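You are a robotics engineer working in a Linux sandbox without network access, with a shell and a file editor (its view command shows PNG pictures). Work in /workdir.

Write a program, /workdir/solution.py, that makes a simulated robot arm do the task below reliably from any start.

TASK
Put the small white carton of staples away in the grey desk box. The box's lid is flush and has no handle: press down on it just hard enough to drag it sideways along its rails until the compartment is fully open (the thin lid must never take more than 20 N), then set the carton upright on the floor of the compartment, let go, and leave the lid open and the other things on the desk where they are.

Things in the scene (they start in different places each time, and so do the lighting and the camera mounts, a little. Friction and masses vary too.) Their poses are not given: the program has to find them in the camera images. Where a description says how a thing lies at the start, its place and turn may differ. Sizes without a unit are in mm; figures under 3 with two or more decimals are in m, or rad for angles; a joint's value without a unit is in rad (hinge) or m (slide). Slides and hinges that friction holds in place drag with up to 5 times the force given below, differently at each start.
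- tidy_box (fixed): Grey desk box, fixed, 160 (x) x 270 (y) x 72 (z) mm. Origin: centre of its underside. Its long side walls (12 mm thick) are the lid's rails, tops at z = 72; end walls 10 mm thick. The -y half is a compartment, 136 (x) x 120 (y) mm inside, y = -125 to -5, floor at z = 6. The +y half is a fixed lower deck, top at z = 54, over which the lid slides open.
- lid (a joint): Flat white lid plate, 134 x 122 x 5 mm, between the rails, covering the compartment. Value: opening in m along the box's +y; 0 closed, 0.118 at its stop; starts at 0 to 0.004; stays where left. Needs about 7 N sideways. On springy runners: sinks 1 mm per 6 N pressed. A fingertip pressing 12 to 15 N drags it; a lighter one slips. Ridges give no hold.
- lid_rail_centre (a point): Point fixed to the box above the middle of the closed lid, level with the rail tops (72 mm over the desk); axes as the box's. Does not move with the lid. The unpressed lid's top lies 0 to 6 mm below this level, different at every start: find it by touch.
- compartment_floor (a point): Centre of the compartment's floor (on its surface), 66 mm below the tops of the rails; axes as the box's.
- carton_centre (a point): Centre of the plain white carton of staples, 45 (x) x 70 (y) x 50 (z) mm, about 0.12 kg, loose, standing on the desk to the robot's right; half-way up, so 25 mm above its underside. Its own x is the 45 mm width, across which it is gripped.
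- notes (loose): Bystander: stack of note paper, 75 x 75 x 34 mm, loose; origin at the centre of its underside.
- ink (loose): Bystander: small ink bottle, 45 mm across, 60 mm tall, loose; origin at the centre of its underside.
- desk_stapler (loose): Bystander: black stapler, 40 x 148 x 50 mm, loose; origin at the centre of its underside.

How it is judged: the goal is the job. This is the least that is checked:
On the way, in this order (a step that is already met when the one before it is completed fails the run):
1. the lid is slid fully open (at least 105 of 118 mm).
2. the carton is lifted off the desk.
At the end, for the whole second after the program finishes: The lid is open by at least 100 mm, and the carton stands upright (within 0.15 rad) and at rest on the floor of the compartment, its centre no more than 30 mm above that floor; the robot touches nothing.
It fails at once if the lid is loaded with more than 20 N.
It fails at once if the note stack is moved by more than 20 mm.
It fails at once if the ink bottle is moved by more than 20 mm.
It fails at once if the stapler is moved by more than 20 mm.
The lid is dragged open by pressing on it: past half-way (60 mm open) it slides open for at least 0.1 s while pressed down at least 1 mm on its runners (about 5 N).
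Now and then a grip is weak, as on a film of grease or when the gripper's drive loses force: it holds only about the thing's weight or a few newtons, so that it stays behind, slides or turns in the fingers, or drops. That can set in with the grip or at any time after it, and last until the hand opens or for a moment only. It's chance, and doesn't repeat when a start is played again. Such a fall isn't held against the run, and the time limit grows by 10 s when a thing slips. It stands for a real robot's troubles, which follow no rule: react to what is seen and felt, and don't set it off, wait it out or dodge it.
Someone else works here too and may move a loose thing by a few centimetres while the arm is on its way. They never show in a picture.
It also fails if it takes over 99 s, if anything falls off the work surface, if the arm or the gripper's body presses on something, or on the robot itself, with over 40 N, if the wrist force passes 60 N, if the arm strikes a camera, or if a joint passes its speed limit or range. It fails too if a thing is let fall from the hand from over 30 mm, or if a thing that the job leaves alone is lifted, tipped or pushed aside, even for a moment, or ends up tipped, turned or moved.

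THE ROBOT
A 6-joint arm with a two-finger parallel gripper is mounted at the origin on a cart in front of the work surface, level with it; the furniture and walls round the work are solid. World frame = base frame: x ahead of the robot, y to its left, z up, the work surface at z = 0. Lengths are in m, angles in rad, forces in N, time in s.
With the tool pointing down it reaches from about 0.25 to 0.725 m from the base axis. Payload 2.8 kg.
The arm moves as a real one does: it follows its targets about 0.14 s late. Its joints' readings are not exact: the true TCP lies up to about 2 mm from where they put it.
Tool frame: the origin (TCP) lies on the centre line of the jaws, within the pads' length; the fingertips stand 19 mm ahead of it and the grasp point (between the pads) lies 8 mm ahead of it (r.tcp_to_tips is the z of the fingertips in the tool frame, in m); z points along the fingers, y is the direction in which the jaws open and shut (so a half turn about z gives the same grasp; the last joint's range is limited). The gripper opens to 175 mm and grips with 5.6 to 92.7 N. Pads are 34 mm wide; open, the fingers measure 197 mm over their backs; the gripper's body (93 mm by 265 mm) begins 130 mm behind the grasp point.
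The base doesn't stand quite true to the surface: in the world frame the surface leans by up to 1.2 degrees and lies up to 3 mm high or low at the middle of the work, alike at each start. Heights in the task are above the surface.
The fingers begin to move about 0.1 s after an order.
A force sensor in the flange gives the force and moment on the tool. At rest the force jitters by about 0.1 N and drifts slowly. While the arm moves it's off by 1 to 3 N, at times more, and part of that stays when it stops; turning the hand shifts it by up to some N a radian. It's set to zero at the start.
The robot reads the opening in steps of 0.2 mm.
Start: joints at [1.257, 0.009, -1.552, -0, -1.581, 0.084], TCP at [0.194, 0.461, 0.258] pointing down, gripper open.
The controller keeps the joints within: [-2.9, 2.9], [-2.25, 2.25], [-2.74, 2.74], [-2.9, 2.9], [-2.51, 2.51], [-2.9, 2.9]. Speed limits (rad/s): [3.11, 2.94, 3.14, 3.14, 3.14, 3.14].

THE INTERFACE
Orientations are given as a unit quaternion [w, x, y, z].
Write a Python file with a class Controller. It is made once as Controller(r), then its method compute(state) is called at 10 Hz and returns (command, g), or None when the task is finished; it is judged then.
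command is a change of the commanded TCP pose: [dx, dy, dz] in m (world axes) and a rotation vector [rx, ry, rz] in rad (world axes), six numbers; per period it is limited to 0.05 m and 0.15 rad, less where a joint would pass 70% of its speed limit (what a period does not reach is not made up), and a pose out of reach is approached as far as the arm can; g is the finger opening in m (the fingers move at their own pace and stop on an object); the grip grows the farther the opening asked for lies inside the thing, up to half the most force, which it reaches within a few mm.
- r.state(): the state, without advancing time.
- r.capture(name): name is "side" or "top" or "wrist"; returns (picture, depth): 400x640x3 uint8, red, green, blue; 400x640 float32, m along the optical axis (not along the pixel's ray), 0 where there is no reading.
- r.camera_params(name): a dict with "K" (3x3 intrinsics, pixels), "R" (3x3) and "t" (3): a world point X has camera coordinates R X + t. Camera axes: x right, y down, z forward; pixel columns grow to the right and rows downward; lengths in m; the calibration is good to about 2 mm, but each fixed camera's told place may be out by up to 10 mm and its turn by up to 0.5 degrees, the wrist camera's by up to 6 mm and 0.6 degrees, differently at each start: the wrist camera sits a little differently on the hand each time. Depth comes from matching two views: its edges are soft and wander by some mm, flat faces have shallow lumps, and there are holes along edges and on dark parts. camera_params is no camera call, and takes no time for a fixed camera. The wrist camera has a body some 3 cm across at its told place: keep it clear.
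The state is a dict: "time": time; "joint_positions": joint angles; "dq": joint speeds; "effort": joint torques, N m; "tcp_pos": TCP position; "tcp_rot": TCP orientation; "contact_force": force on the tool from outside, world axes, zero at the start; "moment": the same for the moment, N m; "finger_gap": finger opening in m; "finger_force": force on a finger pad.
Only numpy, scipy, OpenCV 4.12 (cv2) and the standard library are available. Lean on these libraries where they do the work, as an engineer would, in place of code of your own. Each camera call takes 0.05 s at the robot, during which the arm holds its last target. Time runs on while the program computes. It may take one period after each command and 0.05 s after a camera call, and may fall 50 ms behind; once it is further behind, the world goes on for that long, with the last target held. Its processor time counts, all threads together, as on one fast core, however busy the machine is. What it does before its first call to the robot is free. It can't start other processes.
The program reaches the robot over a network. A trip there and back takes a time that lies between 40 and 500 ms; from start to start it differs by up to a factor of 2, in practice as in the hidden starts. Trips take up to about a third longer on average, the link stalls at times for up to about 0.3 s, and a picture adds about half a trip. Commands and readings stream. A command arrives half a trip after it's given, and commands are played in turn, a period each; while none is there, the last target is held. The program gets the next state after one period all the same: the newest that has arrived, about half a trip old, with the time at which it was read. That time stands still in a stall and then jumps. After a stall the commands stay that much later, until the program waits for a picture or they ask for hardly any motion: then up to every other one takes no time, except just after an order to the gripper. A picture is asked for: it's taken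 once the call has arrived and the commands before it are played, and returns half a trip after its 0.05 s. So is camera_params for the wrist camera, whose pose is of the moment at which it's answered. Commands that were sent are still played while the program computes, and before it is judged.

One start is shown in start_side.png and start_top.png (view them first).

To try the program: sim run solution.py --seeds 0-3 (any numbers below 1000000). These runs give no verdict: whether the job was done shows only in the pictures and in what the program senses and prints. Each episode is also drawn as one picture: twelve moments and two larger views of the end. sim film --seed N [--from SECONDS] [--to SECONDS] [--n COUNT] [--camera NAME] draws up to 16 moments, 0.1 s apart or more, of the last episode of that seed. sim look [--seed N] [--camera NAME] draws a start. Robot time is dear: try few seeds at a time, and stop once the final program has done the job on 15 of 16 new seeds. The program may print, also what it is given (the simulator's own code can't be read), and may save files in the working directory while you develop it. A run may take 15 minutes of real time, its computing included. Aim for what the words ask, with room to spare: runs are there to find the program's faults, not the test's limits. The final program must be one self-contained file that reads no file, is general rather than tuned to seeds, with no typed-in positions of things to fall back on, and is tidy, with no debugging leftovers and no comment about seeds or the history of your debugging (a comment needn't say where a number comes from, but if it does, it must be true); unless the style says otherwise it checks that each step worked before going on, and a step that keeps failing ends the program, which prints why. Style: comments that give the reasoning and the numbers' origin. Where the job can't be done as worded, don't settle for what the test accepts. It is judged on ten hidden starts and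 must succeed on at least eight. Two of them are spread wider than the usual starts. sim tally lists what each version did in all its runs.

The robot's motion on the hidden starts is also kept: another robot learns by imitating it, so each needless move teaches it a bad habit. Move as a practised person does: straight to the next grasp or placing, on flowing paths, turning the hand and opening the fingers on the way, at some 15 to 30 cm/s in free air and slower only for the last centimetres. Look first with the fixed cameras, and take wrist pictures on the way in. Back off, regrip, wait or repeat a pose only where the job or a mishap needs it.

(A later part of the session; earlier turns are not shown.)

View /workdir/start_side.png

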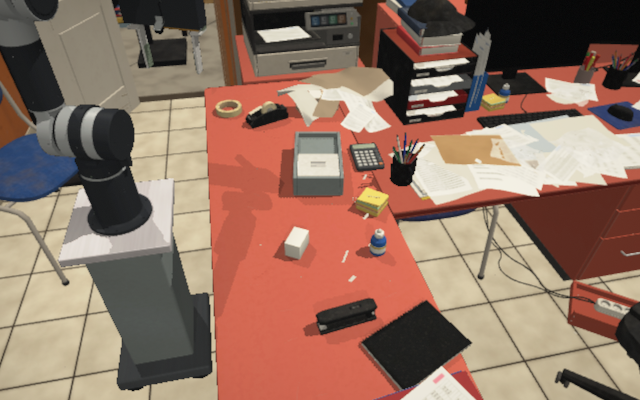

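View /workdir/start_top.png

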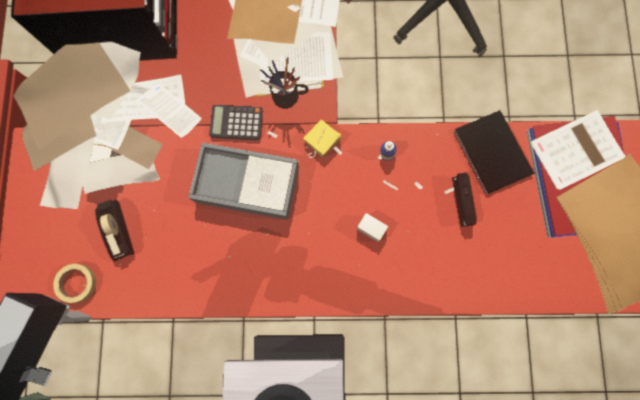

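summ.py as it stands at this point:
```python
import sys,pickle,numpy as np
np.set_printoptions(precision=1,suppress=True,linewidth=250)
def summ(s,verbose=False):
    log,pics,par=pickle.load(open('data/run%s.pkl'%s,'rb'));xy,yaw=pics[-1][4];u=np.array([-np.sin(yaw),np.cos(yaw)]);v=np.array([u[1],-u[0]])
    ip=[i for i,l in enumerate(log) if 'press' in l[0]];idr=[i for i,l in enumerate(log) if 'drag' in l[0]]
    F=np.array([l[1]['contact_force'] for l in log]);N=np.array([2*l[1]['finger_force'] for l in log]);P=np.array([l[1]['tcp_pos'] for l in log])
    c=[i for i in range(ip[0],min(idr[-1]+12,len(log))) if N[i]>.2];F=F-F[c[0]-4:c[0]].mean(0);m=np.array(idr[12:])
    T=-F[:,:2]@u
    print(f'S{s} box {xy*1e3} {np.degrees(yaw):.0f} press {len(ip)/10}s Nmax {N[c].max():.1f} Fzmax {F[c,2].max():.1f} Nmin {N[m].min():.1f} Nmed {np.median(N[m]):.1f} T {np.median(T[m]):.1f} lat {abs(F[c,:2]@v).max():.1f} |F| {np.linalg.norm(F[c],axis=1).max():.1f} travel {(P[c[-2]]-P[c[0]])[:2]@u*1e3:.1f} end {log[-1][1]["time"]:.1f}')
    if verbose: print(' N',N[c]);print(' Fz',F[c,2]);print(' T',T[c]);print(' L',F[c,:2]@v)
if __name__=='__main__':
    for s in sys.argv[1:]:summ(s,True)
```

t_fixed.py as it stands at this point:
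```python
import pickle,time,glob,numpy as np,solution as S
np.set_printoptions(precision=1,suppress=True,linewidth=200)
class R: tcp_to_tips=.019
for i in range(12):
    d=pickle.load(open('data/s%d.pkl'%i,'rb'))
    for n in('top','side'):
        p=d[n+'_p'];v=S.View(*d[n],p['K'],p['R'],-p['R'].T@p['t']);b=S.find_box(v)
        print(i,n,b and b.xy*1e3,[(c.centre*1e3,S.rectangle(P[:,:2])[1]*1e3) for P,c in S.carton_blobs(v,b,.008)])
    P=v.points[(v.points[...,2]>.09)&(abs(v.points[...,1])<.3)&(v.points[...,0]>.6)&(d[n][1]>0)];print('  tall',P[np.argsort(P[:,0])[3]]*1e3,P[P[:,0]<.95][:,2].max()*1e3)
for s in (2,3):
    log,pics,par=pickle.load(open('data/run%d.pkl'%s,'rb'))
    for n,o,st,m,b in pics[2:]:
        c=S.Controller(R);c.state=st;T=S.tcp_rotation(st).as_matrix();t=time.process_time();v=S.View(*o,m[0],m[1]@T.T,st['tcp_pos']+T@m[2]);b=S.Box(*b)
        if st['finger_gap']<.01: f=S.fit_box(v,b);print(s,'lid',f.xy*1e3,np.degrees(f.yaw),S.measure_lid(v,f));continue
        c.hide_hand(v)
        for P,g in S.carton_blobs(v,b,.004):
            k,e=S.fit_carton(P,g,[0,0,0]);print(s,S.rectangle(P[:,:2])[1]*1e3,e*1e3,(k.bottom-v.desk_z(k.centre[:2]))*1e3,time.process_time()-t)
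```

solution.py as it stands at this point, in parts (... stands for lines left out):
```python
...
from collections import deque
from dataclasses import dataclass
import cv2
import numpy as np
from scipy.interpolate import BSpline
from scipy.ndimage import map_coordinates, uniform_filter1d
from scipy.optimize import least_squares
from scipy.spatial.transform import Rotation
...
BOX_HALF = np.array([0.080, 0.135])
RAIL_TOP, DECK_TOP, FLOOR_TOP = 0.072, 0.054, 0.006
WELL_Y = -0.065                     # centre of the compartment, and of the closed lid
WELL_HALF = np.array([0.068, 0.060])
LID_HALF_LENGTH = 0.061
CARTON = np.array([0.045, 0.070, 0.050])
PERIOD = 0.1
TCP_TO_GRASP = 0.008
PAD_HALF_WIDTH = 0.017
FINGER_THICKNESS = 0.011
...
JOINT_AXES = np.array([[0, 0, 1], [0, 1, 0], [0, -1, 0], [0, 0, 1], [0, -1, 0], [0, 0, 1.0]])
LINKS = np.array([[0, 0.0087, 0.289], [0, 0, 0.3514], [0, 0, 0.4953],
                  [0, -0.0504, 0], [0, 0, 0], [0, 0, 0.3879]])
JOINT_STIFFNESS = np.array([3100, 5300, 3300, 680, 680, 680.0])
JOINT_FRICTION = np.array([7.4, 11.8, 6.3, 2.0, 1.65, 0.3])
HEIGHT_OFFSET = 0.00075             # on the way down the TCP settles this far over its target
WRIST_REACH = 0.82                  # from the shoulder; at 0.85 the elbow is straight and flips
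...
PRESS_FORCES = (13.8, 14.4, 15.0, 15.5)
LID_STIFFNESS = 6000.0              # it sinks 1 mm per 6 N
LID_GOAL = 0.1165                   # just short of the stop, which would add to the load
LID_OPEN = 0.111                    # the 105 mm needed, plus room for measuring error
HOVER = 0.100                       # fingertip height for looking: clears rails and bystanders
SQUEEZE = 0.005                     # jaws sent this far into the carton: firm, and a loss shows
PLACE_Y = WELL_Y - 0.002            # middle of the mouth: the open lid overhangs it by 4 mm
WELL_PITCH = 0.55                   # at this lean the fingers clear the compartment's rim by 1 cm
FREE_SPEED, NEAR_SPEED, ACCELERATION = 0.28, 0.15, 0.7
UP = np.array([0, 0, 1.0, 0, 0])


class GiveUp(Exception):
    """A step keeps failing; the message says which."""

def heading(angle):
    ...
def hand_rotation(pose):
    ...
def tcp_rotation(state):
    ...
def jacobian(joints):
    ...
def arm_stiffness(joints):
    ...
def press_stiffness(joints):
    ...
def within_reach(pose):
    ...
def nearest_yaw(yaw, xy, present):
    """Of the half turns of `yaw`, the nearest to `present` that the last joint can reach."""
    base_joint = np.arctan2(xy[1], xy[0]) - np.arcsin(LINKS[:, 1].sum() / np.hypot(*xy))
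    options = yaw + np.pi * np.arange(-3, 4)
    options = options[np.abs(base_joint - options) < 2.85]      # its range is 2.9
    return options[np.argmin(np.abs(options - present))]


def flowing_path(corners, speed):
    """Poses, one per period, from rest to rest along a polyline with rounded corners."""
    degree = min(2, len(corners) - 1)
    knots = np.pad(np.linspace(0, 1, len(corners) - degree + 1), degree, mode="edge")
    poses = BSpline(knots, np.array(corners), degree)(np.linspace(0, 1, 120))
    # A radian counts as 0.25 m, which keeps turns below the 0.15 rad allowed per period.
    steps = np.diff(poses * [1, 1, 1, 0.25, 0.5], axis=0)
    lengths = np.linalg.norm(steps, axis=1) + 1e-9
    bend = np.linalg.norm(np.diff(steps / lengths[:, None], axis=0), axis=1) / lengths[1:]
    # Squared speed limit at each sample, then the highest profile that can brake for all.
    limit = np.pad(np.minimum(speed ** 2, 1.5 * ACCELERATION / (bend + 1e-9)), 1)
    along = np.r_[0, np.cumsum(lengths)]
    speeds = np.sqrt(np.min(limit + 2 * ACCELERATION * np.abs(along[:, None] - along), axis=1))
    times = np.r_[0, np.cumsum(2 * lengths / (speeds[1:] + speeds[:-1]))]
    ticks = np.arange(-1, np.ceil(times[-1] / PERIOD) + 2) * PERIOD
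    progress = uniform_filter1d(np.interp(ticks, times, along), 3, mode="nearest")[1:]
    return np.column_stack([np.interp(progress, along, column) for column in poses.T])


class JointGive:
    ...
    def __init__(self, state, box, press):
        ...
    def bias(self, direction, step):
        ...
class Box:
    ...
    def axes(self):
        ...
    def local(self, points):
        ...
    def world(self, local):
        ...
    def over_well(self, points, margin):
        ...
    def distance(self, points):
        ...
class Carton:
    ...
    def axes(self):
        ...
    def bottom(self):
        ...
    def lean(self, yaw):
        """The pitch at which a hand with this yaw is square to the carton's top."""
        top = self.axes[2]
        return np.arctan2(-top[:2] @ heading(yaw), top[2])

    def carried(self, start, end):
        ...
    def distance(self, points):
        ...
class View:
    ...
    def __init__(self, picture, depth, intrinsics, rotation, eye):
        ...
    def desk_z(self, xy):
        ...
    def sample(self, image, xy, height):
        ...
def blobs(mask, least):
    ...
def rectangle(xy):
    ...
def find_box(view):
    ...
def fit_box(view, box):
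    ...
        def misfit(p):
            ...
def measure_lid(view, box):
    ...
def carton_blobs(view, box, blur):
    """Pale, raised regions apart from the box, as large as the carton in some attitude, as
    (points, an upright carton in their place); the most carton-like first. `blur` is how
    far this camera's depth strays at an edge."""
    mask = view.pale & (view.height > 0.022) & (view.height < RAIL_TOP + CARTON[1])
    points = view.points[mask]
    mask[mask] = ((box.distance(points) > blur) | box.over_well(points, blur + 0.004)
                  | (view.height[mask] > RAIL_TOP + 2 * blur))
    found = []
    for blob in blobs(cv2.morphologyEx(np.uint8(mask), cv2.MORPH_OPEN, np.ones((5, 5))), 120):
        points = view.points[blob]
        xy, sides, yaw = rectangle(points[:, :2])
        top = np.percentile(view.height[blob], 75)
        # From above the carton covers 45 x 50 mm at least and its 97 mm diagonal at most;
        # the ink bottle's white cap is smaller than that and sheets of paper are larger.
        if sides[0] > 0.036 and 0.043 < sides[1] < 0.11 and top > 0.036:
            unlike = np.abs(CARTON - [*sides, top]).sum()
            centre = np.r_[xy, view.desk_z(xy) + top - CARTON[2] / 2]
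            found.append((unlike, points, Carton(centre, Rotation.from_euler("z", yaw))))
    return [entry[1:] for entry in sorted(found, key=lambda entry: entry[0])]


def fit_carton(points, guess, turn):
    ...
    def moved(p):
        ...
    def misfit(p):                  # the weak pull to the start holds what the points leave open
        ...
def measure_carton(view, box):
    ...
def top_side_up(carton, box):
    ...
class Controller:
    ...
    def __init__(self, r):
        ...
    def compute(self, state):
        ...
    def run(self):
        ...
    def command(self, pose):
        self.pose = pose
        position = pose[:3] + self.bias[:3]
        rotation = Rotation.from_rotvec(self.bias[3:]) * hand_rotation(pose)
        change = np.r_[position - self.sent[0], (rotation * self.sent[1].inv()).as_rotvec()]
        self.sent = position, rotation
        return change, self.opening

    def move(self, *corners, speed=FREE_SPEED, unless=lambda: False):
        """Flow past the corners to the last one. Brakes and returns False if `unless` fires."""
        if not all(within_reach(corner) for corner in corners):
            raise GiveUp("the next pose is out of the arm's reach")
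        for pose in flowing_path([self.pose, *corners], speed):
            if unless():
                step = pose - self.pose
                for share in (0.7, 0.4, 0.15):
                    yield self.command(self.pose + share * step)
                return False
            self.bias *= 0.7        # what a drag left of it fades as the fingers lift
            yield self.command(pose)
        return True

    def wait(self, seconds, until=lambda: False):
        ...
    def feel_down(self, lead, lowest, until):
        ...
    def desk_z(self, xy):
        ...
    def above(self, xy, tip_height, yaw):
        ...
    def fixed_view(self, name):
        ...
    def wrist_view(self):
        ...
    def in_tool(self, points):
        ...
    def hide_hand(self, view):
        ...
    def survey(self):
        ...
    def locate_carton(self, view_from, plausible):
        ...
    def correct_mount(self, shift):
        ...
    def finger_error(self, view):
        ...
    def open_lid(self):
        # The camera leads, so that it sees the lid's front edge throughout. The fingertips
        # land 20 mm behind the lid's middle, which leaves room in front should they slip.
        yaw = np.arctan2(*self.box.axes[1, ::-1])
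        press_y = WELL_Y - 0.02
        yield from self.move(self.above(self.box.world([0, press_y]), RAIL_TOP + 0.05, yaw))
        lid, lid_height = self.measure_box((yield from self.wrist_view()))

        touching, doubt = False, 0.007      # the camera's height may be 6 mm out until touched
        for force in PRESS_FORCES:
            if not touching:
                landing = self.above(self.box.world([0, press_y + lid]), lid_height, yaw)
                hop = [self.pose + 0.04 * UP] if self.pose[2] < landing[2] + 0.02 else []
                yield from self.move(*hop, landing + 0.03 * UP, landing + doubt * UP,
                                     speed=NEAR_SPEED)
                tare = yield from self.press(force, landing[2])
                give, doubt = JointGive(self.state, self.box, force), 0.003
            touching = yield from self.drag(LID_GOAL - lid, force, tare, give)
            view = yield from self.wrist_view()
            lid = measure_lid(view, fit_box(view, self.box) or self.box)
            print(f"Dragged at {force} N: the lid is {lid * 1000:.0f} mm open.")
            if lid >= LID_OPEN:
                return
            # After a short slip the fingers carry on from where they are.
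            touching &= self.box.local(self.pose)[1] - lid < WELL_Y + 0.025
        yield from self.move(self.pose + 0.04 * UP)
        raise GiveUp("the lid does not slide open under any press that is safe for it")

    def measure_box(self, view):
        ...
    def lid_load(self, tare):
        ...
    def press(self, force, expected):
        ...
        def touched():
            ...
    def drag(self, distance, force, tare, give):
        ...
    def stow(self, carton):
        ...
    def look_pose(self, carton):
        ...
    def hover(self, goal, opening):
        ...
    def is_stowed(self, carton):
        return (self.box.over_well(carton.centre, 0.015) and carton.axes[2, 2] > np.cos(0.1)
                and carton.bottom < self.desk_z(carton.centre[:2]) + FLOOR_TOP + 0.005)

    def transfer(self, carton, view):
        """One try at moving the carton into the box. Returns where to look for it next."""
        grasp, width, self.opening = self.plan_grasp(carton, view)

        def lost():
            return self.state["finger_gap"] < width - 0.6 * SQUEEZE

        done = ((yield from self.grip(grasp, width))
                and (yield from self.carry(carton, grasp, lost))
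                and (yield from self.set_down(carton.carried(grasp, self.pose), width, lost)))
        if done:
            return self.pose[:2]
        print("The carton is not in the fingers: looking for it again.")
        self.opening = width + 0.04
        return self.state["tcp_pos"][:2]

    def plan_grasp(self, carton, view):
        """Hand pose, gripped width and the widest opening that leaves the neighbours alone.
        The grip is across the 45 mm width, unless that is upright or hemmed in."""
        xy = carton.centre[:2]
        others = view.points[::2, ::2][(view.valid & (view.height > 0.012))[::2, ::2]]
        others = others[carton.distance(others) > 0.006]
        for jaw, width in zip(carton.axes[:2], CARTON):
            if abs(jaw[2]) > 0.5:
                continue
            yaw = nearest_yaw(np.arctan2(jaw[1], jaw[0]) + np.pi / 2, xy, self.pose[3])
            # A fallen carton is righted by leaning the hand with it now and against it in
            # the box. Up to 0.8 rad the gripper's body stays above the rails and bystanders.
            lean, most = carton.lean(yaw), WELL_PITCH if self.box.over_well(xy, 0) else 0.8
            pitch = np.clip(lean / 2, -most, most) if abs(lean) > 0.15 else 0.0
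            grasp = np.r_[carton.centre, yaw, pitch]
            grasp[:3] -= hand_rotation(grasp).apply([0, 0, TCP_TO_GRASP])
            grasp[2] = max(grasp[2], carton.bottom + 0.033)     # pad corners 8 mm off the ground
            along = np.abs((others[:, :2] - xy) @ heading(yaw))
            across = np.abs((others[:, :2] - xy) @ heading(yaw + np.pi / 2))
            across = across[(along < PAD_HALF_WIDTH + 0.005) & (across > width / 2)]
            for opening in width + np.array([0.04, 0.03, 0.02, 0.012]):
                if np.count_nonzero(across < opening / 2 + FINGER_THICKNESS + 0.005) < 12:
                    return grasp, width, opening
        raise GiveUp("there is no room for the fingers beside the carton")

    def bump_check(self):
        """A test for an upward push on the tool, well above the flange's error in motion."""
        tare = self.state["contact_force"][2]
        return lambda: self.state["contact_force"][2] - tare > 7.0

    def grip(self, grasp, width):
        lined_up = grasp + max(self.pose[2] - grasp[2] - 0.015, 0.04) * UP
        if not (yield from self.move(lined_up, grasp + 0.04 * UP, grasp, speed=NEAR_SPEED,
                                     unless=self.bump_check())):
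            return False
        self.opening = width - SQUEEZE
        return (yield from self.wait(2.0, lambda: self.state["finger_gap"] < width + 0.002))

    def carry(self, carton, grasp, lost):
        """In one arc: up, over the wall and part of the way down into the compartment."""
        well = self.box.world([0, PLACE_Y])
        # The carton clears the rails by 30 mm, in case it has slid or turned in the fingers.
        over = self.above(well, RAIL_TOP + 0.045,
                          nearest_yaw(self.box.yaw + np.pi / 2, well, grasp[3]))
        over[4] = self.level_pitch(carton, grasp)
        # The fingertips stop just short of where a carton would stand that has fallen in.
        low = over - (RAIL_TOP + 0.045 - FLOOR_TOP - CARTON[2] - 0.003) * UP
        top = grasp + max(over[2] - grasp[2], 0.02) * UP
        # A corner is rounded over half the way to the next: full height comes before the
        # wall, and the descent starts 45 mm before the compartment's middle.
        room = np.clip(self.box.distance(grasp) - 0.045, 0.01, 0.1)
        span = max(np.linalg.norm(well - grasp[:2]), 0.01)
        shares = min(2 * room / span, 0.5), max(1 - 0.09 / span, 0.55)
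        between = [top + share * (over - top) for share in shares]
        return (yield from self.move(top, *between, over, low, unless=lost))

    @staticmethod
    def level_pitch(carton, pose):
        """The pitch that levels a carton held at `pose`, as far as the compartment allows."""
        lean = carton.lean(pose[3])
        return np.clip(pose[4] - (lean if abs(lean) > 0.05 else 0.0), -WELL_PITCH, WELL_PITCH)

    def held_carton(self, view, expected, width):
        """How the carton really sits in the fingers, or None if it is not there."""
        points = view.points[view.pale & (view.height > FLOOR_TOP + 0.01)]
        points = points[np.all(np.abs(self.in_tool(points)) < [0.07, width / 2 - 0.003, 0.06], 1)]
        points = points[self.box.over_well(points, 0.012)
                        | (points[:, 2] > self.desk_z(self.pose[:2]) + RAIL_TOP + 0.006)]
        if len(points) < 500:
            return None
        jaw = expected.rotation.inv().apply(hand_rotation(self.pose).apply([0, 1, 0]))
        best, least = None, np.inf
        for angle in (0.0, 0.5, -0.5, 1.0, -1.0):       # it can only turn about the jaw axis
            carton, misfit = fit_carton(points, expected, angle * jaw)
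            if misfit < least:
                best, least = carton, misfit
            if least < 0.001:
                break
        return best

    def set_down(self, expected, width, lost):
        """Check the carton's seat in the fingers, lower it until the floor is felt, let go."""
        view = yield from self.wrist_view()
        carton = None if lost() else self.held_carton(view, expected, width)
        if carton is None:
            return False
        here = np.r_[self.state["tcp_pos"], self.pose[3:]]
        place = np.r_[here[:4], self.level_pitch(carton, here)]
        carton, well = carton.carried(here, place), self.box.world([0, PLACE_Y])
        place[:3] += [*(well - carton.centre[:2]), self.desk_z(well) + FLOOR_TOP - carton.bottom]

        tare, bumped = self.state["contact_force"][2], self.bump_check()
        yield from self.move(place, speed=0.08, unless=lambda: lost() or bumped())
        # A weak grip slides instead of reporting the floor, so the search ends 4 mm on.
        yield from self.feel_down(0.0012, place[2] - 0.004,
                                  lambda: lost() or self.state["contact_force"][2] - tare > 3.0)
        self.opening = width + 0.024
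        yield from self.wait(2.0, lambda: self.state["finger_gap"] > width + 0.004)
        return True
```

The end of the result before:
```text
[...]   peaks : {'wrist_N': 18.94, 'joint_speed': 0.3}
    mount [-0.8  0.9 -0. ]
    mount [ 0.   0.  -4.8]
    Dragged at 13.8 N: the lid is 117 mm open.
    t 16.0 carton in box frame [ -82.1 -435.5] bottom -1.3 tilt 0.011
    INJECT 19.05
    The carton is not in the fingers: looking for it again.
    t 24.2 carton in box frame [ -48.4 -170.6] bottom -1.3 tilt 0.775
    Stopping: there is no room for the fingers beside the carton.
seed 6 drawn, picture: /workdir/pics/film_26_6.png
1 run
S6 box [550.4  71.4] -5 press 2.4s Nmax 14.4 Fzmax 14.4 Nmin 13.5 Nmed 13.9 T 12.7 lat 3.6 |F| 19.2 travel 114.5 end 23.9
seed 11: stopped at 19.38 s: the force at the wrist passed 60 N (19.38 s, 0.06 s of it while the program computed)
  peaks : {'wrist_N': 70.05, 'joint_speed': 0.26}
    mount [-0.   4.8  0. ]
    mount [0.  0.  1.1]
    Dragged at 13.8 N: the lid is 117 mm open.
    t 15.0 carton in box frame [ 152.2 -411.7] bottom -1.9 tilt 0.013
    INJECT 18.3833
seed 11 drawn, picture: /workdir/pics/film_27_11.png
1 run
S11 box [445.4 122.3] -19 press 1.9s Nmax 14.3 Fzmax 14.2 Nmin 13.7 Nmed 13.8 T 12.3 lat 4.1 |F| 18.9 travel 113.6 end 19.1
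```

```bash
cd /workdir; sim film --seed 11 --from 18.3 --to 19.4 --n 12 --camera wrist; python3 summ.py 5; python3 - <<'E'
import pickle,numpy as np
np.set_printoptions(precision=1,suppress=True,linewidth=250)
log,pics,par=pickle.load(open('data/run11.pkl','rb'))
for tag,st,p,b,o in log[-14:]: print(tag,'%.2f'%st['time'],p[:3]*1e3,st['tcp_pos']*1e3,st['contact_force'],'%.1f %.1f'%(st['finger_gap']*1e3,st['finger_force']))
import solution as S
log,pics,par=pickle.load(open('data/run5.pkl','rb'))
for s in (1,4,5,6,7,8,9,10,11):
  log,pics,par=pickle.load(open('data/run%d.pkl'%s,'rb'));o_=[]
  for n,o,st,m,b in pics[2:4]:
    m=pics[3][3];T=S.tcp_rotation(st).as_matrix();v=S.View(*o,m[0],m[1]@T.T,st['tcp_pos']+T@m[2]);f=S.fit_box(v,S.Box(*b));o_+=[f.xy*1e3,round(np.degrees(f.yaw),2),round(S.measure_lid(v,f)*1e3,1)]
  print(s,*o_)
E
```

View /workdir/pics/film_26_6.png

```text
picture: /workdir/pics/part_1_11.png
S5 box [630.1 101.7] -9 press 1.4s Nmax 14.5 Fzmax 14.4 Nmin 13.4 Nmed 13.6 T 12.4 lat 3.0 |F| 19.1 travel 112.5 end 29.6
 N [ 2.6  5.8  7.9 10.3 12.4 13.  12.9 12.9 12.9 13.5 13.7 14.  14.3 14.5 14.3 14.2 13.9 13.7 13.7 13.7 13.8 13.8 13.7 13.6 13.5 13.5 13.5 13.6 13.6 13.6 13.6 13.6 13.6 13.4 13.5 13.5 13.5 13.5 13.6 13.6 13.5 13.5 13.5 13.5 13.5 13.5 13.6 13.6 13.6
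 13.6 13.6 13.6 13.6 13.6 13.   7.1]
 Fz [ 2.6  6.   8.  10.6 12.3 13.  12.9 13.  13.3 13.5 13.8 13.8 14.  14.4 13.6 13.9 13.9 13.7 13.6 14.  13.6 13.7 13.7 13.5 13.9 13.6 13.5 14.3 13.7 13.8 13.3 13.3 13.7 13.2 13.8 13.2 13.5 13.3 13.1 13.7 13.6 13.4 13.3 13.5 13.9 13.5 13.9 13.  13.7
 13.2 13.7 13.7 13.6 13.6 12.9  6.2]
 T [-0.5  0.   0.2  0.8  0.7  0.4  5.  10.1 12.5 12.2 12.5 12.2 12.4 12.4 13.  12.4 12.  12.  11.9 12.1 12.1 12.  12.2 12.5 12.5 12.4 12.1 12.2 12.7 12.6 12.4 12.6 12.2 12.8 12.6 12.5 12.7 12.4 12.8 12.5 12.3 12.5 12.3 12.3 12.4 12.5 12.3 12.3 12.3
 12.1 12.  12.1 12.1 12.3 11.4  5.9]
 L [-0.8 -1.6 -2.1 -2.4 -3.  -2.9 -2.2 -1.2 -0.8  0.3 -1.  -1.3 -1.5 -1.9 -1.7 -1.3 -1.2 -1.5 -1.1 -1.  -0.8 -0.7 -0.4 -0.5 -0.4 -0.8 -0.9 -0.5 -0.7 -0.8 -0.8 -0.4 -0.  -0.1 -0.3 -0.1 -0.2  0.1 -0.2 -0.1 -0.3 -0.1 -0.2  0.  -0.  -0.2  0.5  0.3  0.3
  0.5  0.  -0.2 -0.3 -0.2  1.2  2.4]
transfer/carry/move 17.88 [ 441.6 -132.5  131.9] [ 457.7 -279.1  118.5] [ 0.8 -2.8  1.3] 44.7 46.3
transfer/carry/move 17.94 [ 439.1 -105.   131.9] [ 456.6 -263.2  126.8] [-0.  -1.2  1.4] 44.7 46.3
transfer/carry/move 18.08 [436.6 -77.5 131.9] [ 453.  -225.2  133.9] [-0.1 -0.8 -0.2] 44.7 46.3
transfer/carry/move 18.18 [434.  -49.9 131.9] [ 450.2 -197.4  134.6] [ 0.8 -1.4 -0.5] 44.7 46.3
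transfer/carry/move 18.27 [431.5 -22.4 131.9] [ 447.8 -171.9  134.6] [ 0.2 -0.2 -1.6] 44.7 46.3
transfer/carry/move 18.38 [429.1   4.1 131.9] [ 445.1 -142.   134.6] [ 0.1 -0.8 -1.4] 44.7 46.3
transfer/carry/move 18.48 [426.9  27.6 130.3] [ 442.6 -114.3  134.6] [ 0.6 -0.6 -1.3] 44.7 46.3
transfer/carry/move 18.54 [425.2  45.9 119.5] [441.2 -98.2 134.7] [ 0.4 -1.2 -0.2] 44.7 46.3
transfer/carry/move 18.54 [424.4  54.9 103.1] [441.2 -98.2 134.7] [ 0.4 -1.2 -0.2] 44.7 46.3
transfer/carry/move 18.77 [424.1  58.   88.1] [435.4 -33.7 134.7] [ 0.6 -0.4 -0.2] 44.7 46.3
transfer/carry/move 18.88 [424.   58.7  78.8] [432.9  -5.2 134.8] [ 0.6 -0.5  0.8] 47.5 0.2
transfer/carry/move 18.98 [424.   58.8  74.9] [429.9  18.2 133.6] [-0.2  0.5  1.7] 48.0 0.1
transfer/carry/move 19.07 [424.   58.8  73.9] [428.   36.7 128.2] [-0.1  1.   1. ] 48.0 0.0
transfer/set_down/wrist_view/wait 19.15 [424.   58.8  73.9] [427.5  47.9 119.7] [-0.1  2.3  1.8] 43.1 0.0
1 [589.7 200.8] 18.97 1.5 [590.4 201.9] 18.82 116.0
4 [587.   12.7] -15.79 5.0 [589.4  14.6] -15.82 115.5
5 [630.6 105.7] -8.16 -0.5 [630.7 106.2] -8.19 111.5
6 [550.4  71.5] -4.17 2.0 [551.4  71.8] -4.22 116.5
7 [451.3  54.6] -9.88 2.5 [452.2  54.9] -10.03 117.0
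8 [448.3 106.9] 12.07 -0.5 [448.  107.7] 11.96 116.0
9 [583.2 125.9] 11.94 -0.5 [583.3 126.1] 11.84 116.0
10 [612.8  16.2] -13.14 1.5 [613.8  16.4] -13.23 117.0
11 [445.4 122.4] -18.25 3.0 [445.5 122.3] -18.3 116.5
```

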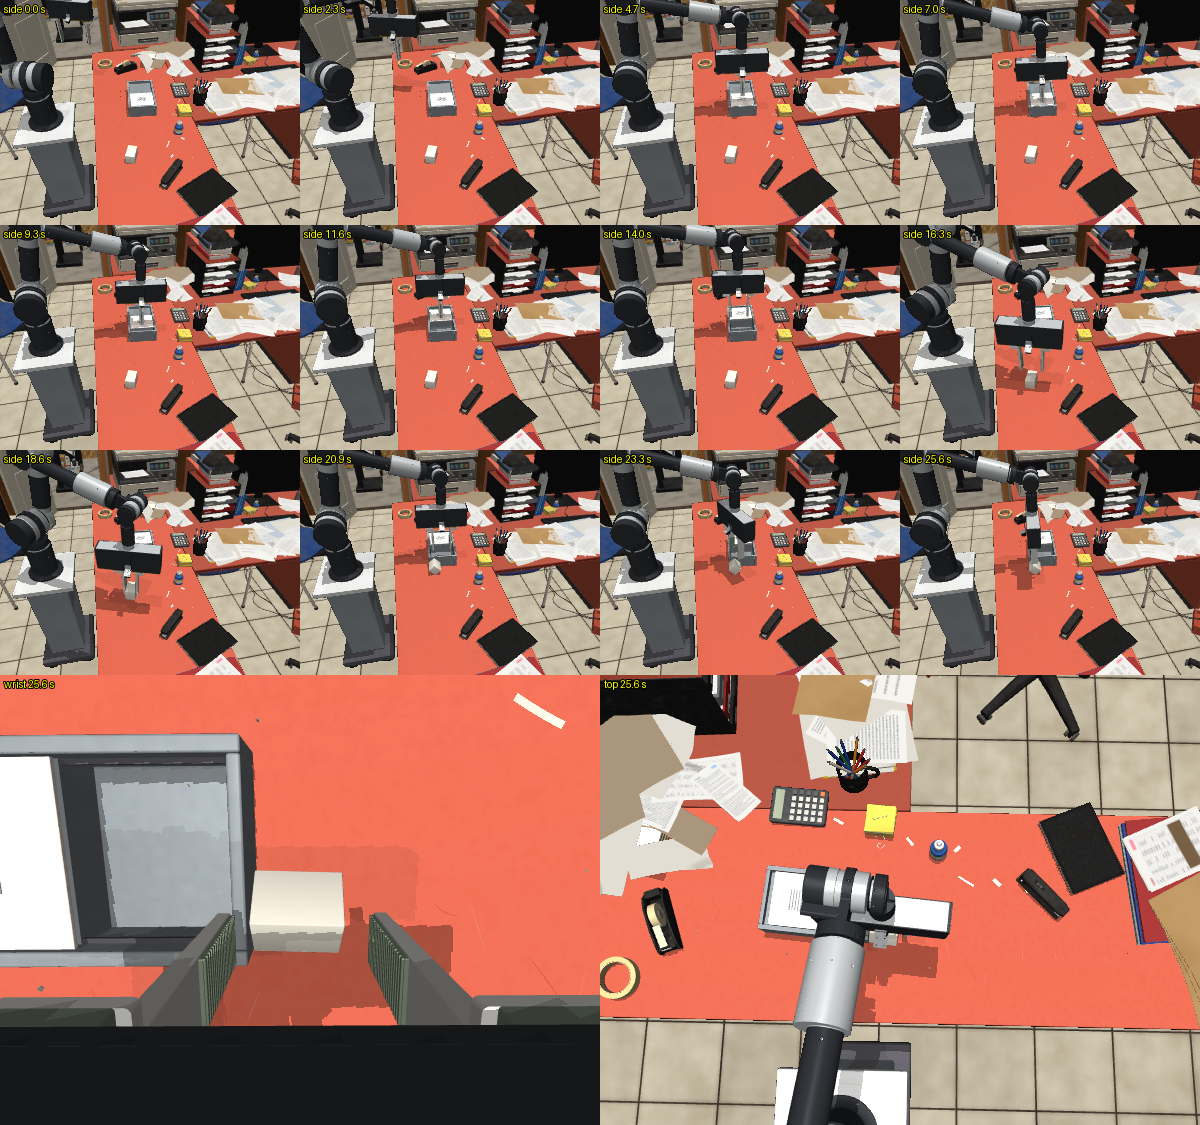

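```bash
cd /workdir; python3 - <<'E'
s=open('solution.py').read()
def rep(a,b):
    global s
    assert s.count(a)==1,a
    s=s.replace(a,b)
def between(a,b,new):
    global s
    i=s.index(a); j=s.index(b,i); s=s[:i]+new+s[j:]
rep('''def flowing_path(corners, speed):
    """Poses, one per period, from rest to rest along a polyline with rounded corners."""''','''def flowing_path(corners, sink):
    """Poses, one per period, from rest to rest along a polyline with rounded corners,
    going down no faster than `sink`."""''')
rep("    limit = np.pad(np.minimum(speed ** 2,","    speed = sink / np.maximum(-steps[1:, 2] / lengths[1:], sink / SPEED)\n    limit = np.pad(np.minimum(speed ** 2,")
rep("FREE_SPEED, NEAR_SPEED, ACCELERATION = 0.28, 0.15, 0.7","SPEED, ACCELERATION = 0.28, 0.7     # in free air; a person's easy pace")
between("    def move(self","            self.bias *= 0.7",'''    def move(self, *corners, sink=0.15, unless=lambda: False):
        """Flow past the corners to the last one. Brakes and returns False if `unless` fires."""
        if not all(within_reach(corner) for corner in corners):
            raise GiveUp("the next pose is out of the arm's reach")
        for pose in flowing_path([self.pose, *corners], sink):
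            if unless():
                step = (pose - self.pose) / 2
                while np.linalg.norm(step[:3]) > 0.005 and step[2] > -0.002:    # never downwards
                    yield self.command(self.pose + step)
                    step /= 2
                return False
''')
rep("""landing + doubt * UP,
                                     speed=NEAR_SPEED)""","landing + doubt * UP)")
rep("self.move(place, speed=0.08,","self.move(place, sink=0.08,")
rep("        return (yield from self.move(top, *between, over, low, unless=lost))","""        # Sinking at 7 cm/s, news of a drop at the wall arrives before the fingers are on it.
        return (yield from self.move(top, *between, over, low, sink=0.07, unless=lost))""")
between("        for jaw, width in zip(","            # A fallen carton",'''        level = carton.axes[0] if abs(carton.axes[0, 2]) < 0.5 else carton.axes[1]
        for jaw in np.arctan2(level[1], level[0]) + np.array([0, np.pi / 2]):
            spans = np.abs(carton.axes[:, :2] @ heading(jaw))
            # The jaws square up a carton that is less than about 30 degrees askew.
            width = CARTON[np.argmax(spans)] if spans.max() > 0.86 else spans @ CARTON
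            yaw = nearest_yaw(jaw + np.pi / 2, xy, self.pose[3])
''')
rep("for opening in width + np.array","for opening in spans @ CARTON + np.array")
rep('''        top = self.axes[2]
        return np.arctan2(-top[:2] @ heading(yaw), top[2])''','''        back, up = -self.axes[2, :2] @ heading(yaw), self.axes[2, 2]
        # No pitch helps if the top faces one of the jaws.
        return np.arctan2(back, up) if np.hypot(back, up) > 0.5 else 0.0''')
between("    def grip(self","    def carry",'''    def grip(self, grasp, width):
        """Line up while still above the carton, go down and close. True if the grip is firm."""
        lined_up = grasp + max(self.pose[2] - grasp[2] - 0.015, 0.045) * UP
        if not (yield from self.move(lined_up, grasp + 0.04 * UP, grasp, unless=self.bump_check())):
            return False
        for _ in range(2):
            self.opening = width - SQUEEZE
            yield from self.wait(2.0, lambda: self.state["finger_gap"] < width + 0.007)
            # A sound grip reads 46 N within 0.1 s of touching.
            deadline = self.state["time"] + 0.25
            yield from self.wait(1.0, lambda: self.state["finger_force"] > 20
                                 or self.state["time"] > deadline)
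            if self.state["finger_force"] > 20 or self.is_empty(width):
                return not self.is_empty(width)
            print("The grip feels weak: gripping afresh.")
            self.opening = width + 0.012
            yield from self.wait(2.0, lambda: self.state["finger_gap"] > width + 0.009)
        return False

    def is_empty(self, width):
        return self.state["finger_gap"] < width - 0.6 * SQUEEZE

''')
rep('''
        def lost():
            return self.state["finger_gap"] < width - 0.6 * SQUEEZE

''','')
rep("self.carry(carton, grasp, lost))","self.carry(carton, grasp, width))")
rep("self.pose), width, lost)))","self.pose), width)))")
rep("def carry(self, carton, grasp, lost)","def carry(self, carton, grasp, width)")
rep("sink=0.07, unless=lost))","sink=0.07,\n                                     unless=lambda: self.is_empty(width)))")
rep("expected, width, lost)","expected, width)")
rep("None if lost() else","None if self.is_empty(width) else")
between("        tare, bumped =","        self.opening = width + 0.024",'''        bumped, landed = self.push_check(BUMP), self.push_check(3.0)    # 2.5 times its weight
        yield from self.move(place, sink=0.08, unless=lambda: bumped() or self.is_empty(width))
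        # A weak grip slides instead of reporting the floor, so the search ends 4 mm on.
        yield from self.feel_down(0.0012, place[2] - 0.004,
                                  lambda: landed() or self.is_empty(width))
''')
between("    def bump_check","    def grip",'''    def push_check(self, force):
        """A test for whether the upward push on the tool has grown by `force` since now."""
        tare = self.state["contact_force"][2]
        return lambda: self.state["contact_force"][2] - tare > force

''')
rep("grasp, unless=self.bump_check())):","grasp,\n                                     unless=self.push_check(BUMP))):")
rep("PLACE_Y = ","BUMP = 7.0                          # a push well above the flange's 1 to 3 N of error in motion\nPLACE_Y = ")
rep('''        top = np.percentile(view.height[blob], 75)
''','''        top = np.percentile(view.height[blob], 75)
        face = np.abs(view.height[blob] - top) < blur
        if face.mean() > 0.7:       # a level top gives place and turn free of the side faces
            xy, _, yaw = rectangle(points[face, :2])
''')
open('solution.py','w').write(s)
import pickle,numpy as np
np.set_printoptions(precision=1,suppress=True,linewidth=250)
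for k in (1,4,5,6,7,8,9,10,11):
    log,pics,par=pickle.load(open('data/run%d.pkl'%k,'rb'));i=[i for i,l in enumerate(log) if 'drag' in l[0]]
    a=log[i[0]];b=log[i[-1]];print(k,(a[1]['tcp_pos']-a[2][:3])*1e3,a[1]['effort'][[0,3]],log[i[0]+3][1]['effort'][[0,3]],(pics[3][2]['tcp_pos']-b[2][:3])*1e3,b[3][:3]*1e3,pics[3][2]['effort'][[0,3]])
    if k==5:
        for l in log[i[0]-25:i[0]+8:2]:print('   ',l[2][:3]*1e3,l[1]['tcp_pos']*1e3,l[1]['effort'][[0,3]])
E
python3 t_fixed.py | grep -v tall | cut -c1-110 | head -24
```

```text
1 [0.2 0.4 3.8] [-6.5 -0.5] [-6.5 -0.5] [1.7 0.7 2.7] [-2.1  6.1  1.7] [15.   3.9]
4 [0.2 0.4 3.6] [ 7.5 -0.1] [ 7.5 -0.1] [1.  0.6 2.2] [0.3 3.6 1.7] [12.9  4.3]
5 [0.2 0.3 3.6] [-6.6 -0.2] [-5.5 -0.2] [0.6 0.2 2.3] [-0.9  6.7  1.7] [15.   4.3]
    [616.9  22.1 139.3] [575.7  62.7 152.2] [-4.1 -1. ]
    [617.2  21.8 139.2] [603.8  33.  143.6] [ 0.5 -0.8]
    [617.4  21.8 133.4] [617.9  22.5 140.3] [-7.1  0.6]
    [617.9  21.6 110.7] [617.6  22.2 139.9] [-6.9  0.6]
    [618.   21.6  91.2] [617.9  22.1 137.7] [-7.1  0.6]
    [618.   21.6  87.9] [618.2  21.9 117.9] [-7.   0.7]
    [618.   21.6  87.9] [617.4  21.9  96.3] [-6.8  0.5]
    [618.   21.6  86.3] [618.   21.9  89. ] [-6.8  0.4]
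    [618.   21.6  84.7] [618.3  22.   88.8] [-6.8  0.3]
    [618.   21.6  83.7] [618.4  21.9  87.7] [-6.7  0.1]
    [618.   21.6  82.1] [618.2  21.9  85.9] [-6.7  0.1]
    [618.   21.6  80.8] [618.2  21.9  84.8] [-6.6 -0.1]
    [618.   21.6  79.2] [618.2  21.9  83.4] [-6.5 -0.2]
    [618.   21.6  79.2] [618.2  21.9  82.4] [-6.5 -0.3]
    [618.1  22.   79.2] [618.2  21.9  81.7] [-5.5 -0.2]
    [618.4  23.8  79.2] [618.2  22.   81.6] [10.   1.7]
    [618.8  27.1  79. ] [618.2  22.1  81.6] [15.3  4.1]
6 [0.1 0.3 3.5] [ 7.4 -0.7] [ 7.4 -0.7] [0.8 0.3 2.1] [-0.3  3.4  1.6] [14.2  3.7]
7 [0.2 0.4 3.6] [ 7.3 -0.7] [ 7.3 -0.8] [1.6 0.6 2.1] [2.8 3.5 2. ] [12.5  2.9]
8 [0.1 0.4 3.5] [ 7.4 -0.8] [ 7.5 -0.7] [1.4 0.6 2.1] [1.5 3.7 1.7] [13.   3.5]
9 [0.2 0.3 3.7] [-6.1 -0.5] [-6.1 -0.6] [1.7 0.5 2.5] [-1.2  6.   1.7] [14.7  3.7]
10 [0.2 0.3 3.6] [-6.3 -0.1] [-2.7 -0.1] [1.6 0.3 2.5] [0.7 6.3 2. ] [14.3  3.9]
11 [0.1 0.4 3. ] [ 7.4 -0.4] [ 7.4 -0.4] [0.3 0.4 1.7] [0.8 3.2 2.1] [12.3  3.3]
0 top [583.3   6.1] [(array([ 569.9, -355.5,   27.3]), array([45.5, 75.1]))]
0 side [571.5   7.5] [(array([ 556.6, -348.8,   19.4]), array([58.2, 88. ]))]
1 top [583.6 213.1] [(array([ 568.5, -257.9,   16.9]), array([49.1, 70.6])), (array([780.7, 285.9,  32.8]), ar
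1 side [594.1 193.3] [(array([ 581. , -265.8,   21.2]), array([51.3, 87. ]))]
2 top [632.4  92.2] [(array([ 486.3, -199.5,   34.4]), array([50.3, 65.7]))]
2 side [629.4  95. ] [(array([ 487.7, -179.2,   25.9]), array([50.7, 93.7]))]
3 top [565.3 144.5] [(array([ 527.3, -345.5,   32.7]), array([49.7, 69.6]))]
3 side [572.2 147.1] [(array([ 532.8, -331.7,   24.4]), array([50.3, 80.4])), (array([520.2, 465. ,  23.4]), a
4 top [583.5  15.6] [(array([ 462.4, -250.8,   15.1]), array([44.4, 70.6]))]
4 side [583.8  12.5] [(array([ 467.5, -252.2,   19.2]), array([47.4, 96.1]))]
5 top [634.3 104.3] [(array([ 583.1, -355.3,   21.6]), array([53.6, 74.3]))]
5 side [626.2 107.5] [(array([ 583.5, -343.1,   27.7]), array([49.3, 90.2]))]
6 top [550.7  67.7] [(array([ 435.4, -359.3,   34.9]), array([48.9, 72.9]))]
6 side [560.   74.9] [(array([ 441.4, -344.2,   24.6]), array([50.1, 93.8]))]
7 top [454.3  54.2] [(array([ 533.5, -315.2,   25.4]), array([54.3, 71.1]))]
7 side [445.3  56.4] [(array([ 526.8, -300.2,   25.1]), array([53.4, 86.9]))]
8 top [450.  101.8] [(array([ 460.8, -412.2,   28.7]), array([48.7, 69.9]))]
8 side [451.1 100.6] [(array([ 456.9, -409.6,   20.9]), array([58.2, 74.1]))]
9 top [595.  127.8] [(array([ 436.2, -322.8,   29.2]), array([52.3, 74.5]))]
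9 side [572.2 124.8] [(array([ 412.8, -320.7,   25.9]), array([59. , 74.2])), (array([500.6, 464.8,  40.6]), a
10 top [615.   18.3] [(array([ 533.6, -174.7,   25.5]), array([48.8, 72.5]))]
10 side [609.7  24. ] [(array([517.1, 477.3,  43.3]), array([36.6, 77.1])), (array([ 529.3, -152.7,   30.5]), 
11 top [433.  121.6] [(array([ 445.9, -317.9,   19.2]), array([48.5, 71.5])), (array([790.5, 286.7,  29.3]), a
11 side [443.9 118.1] [(array([ 460.1, -304.1,   32.7]), array([45.9, 95.3]))]
```

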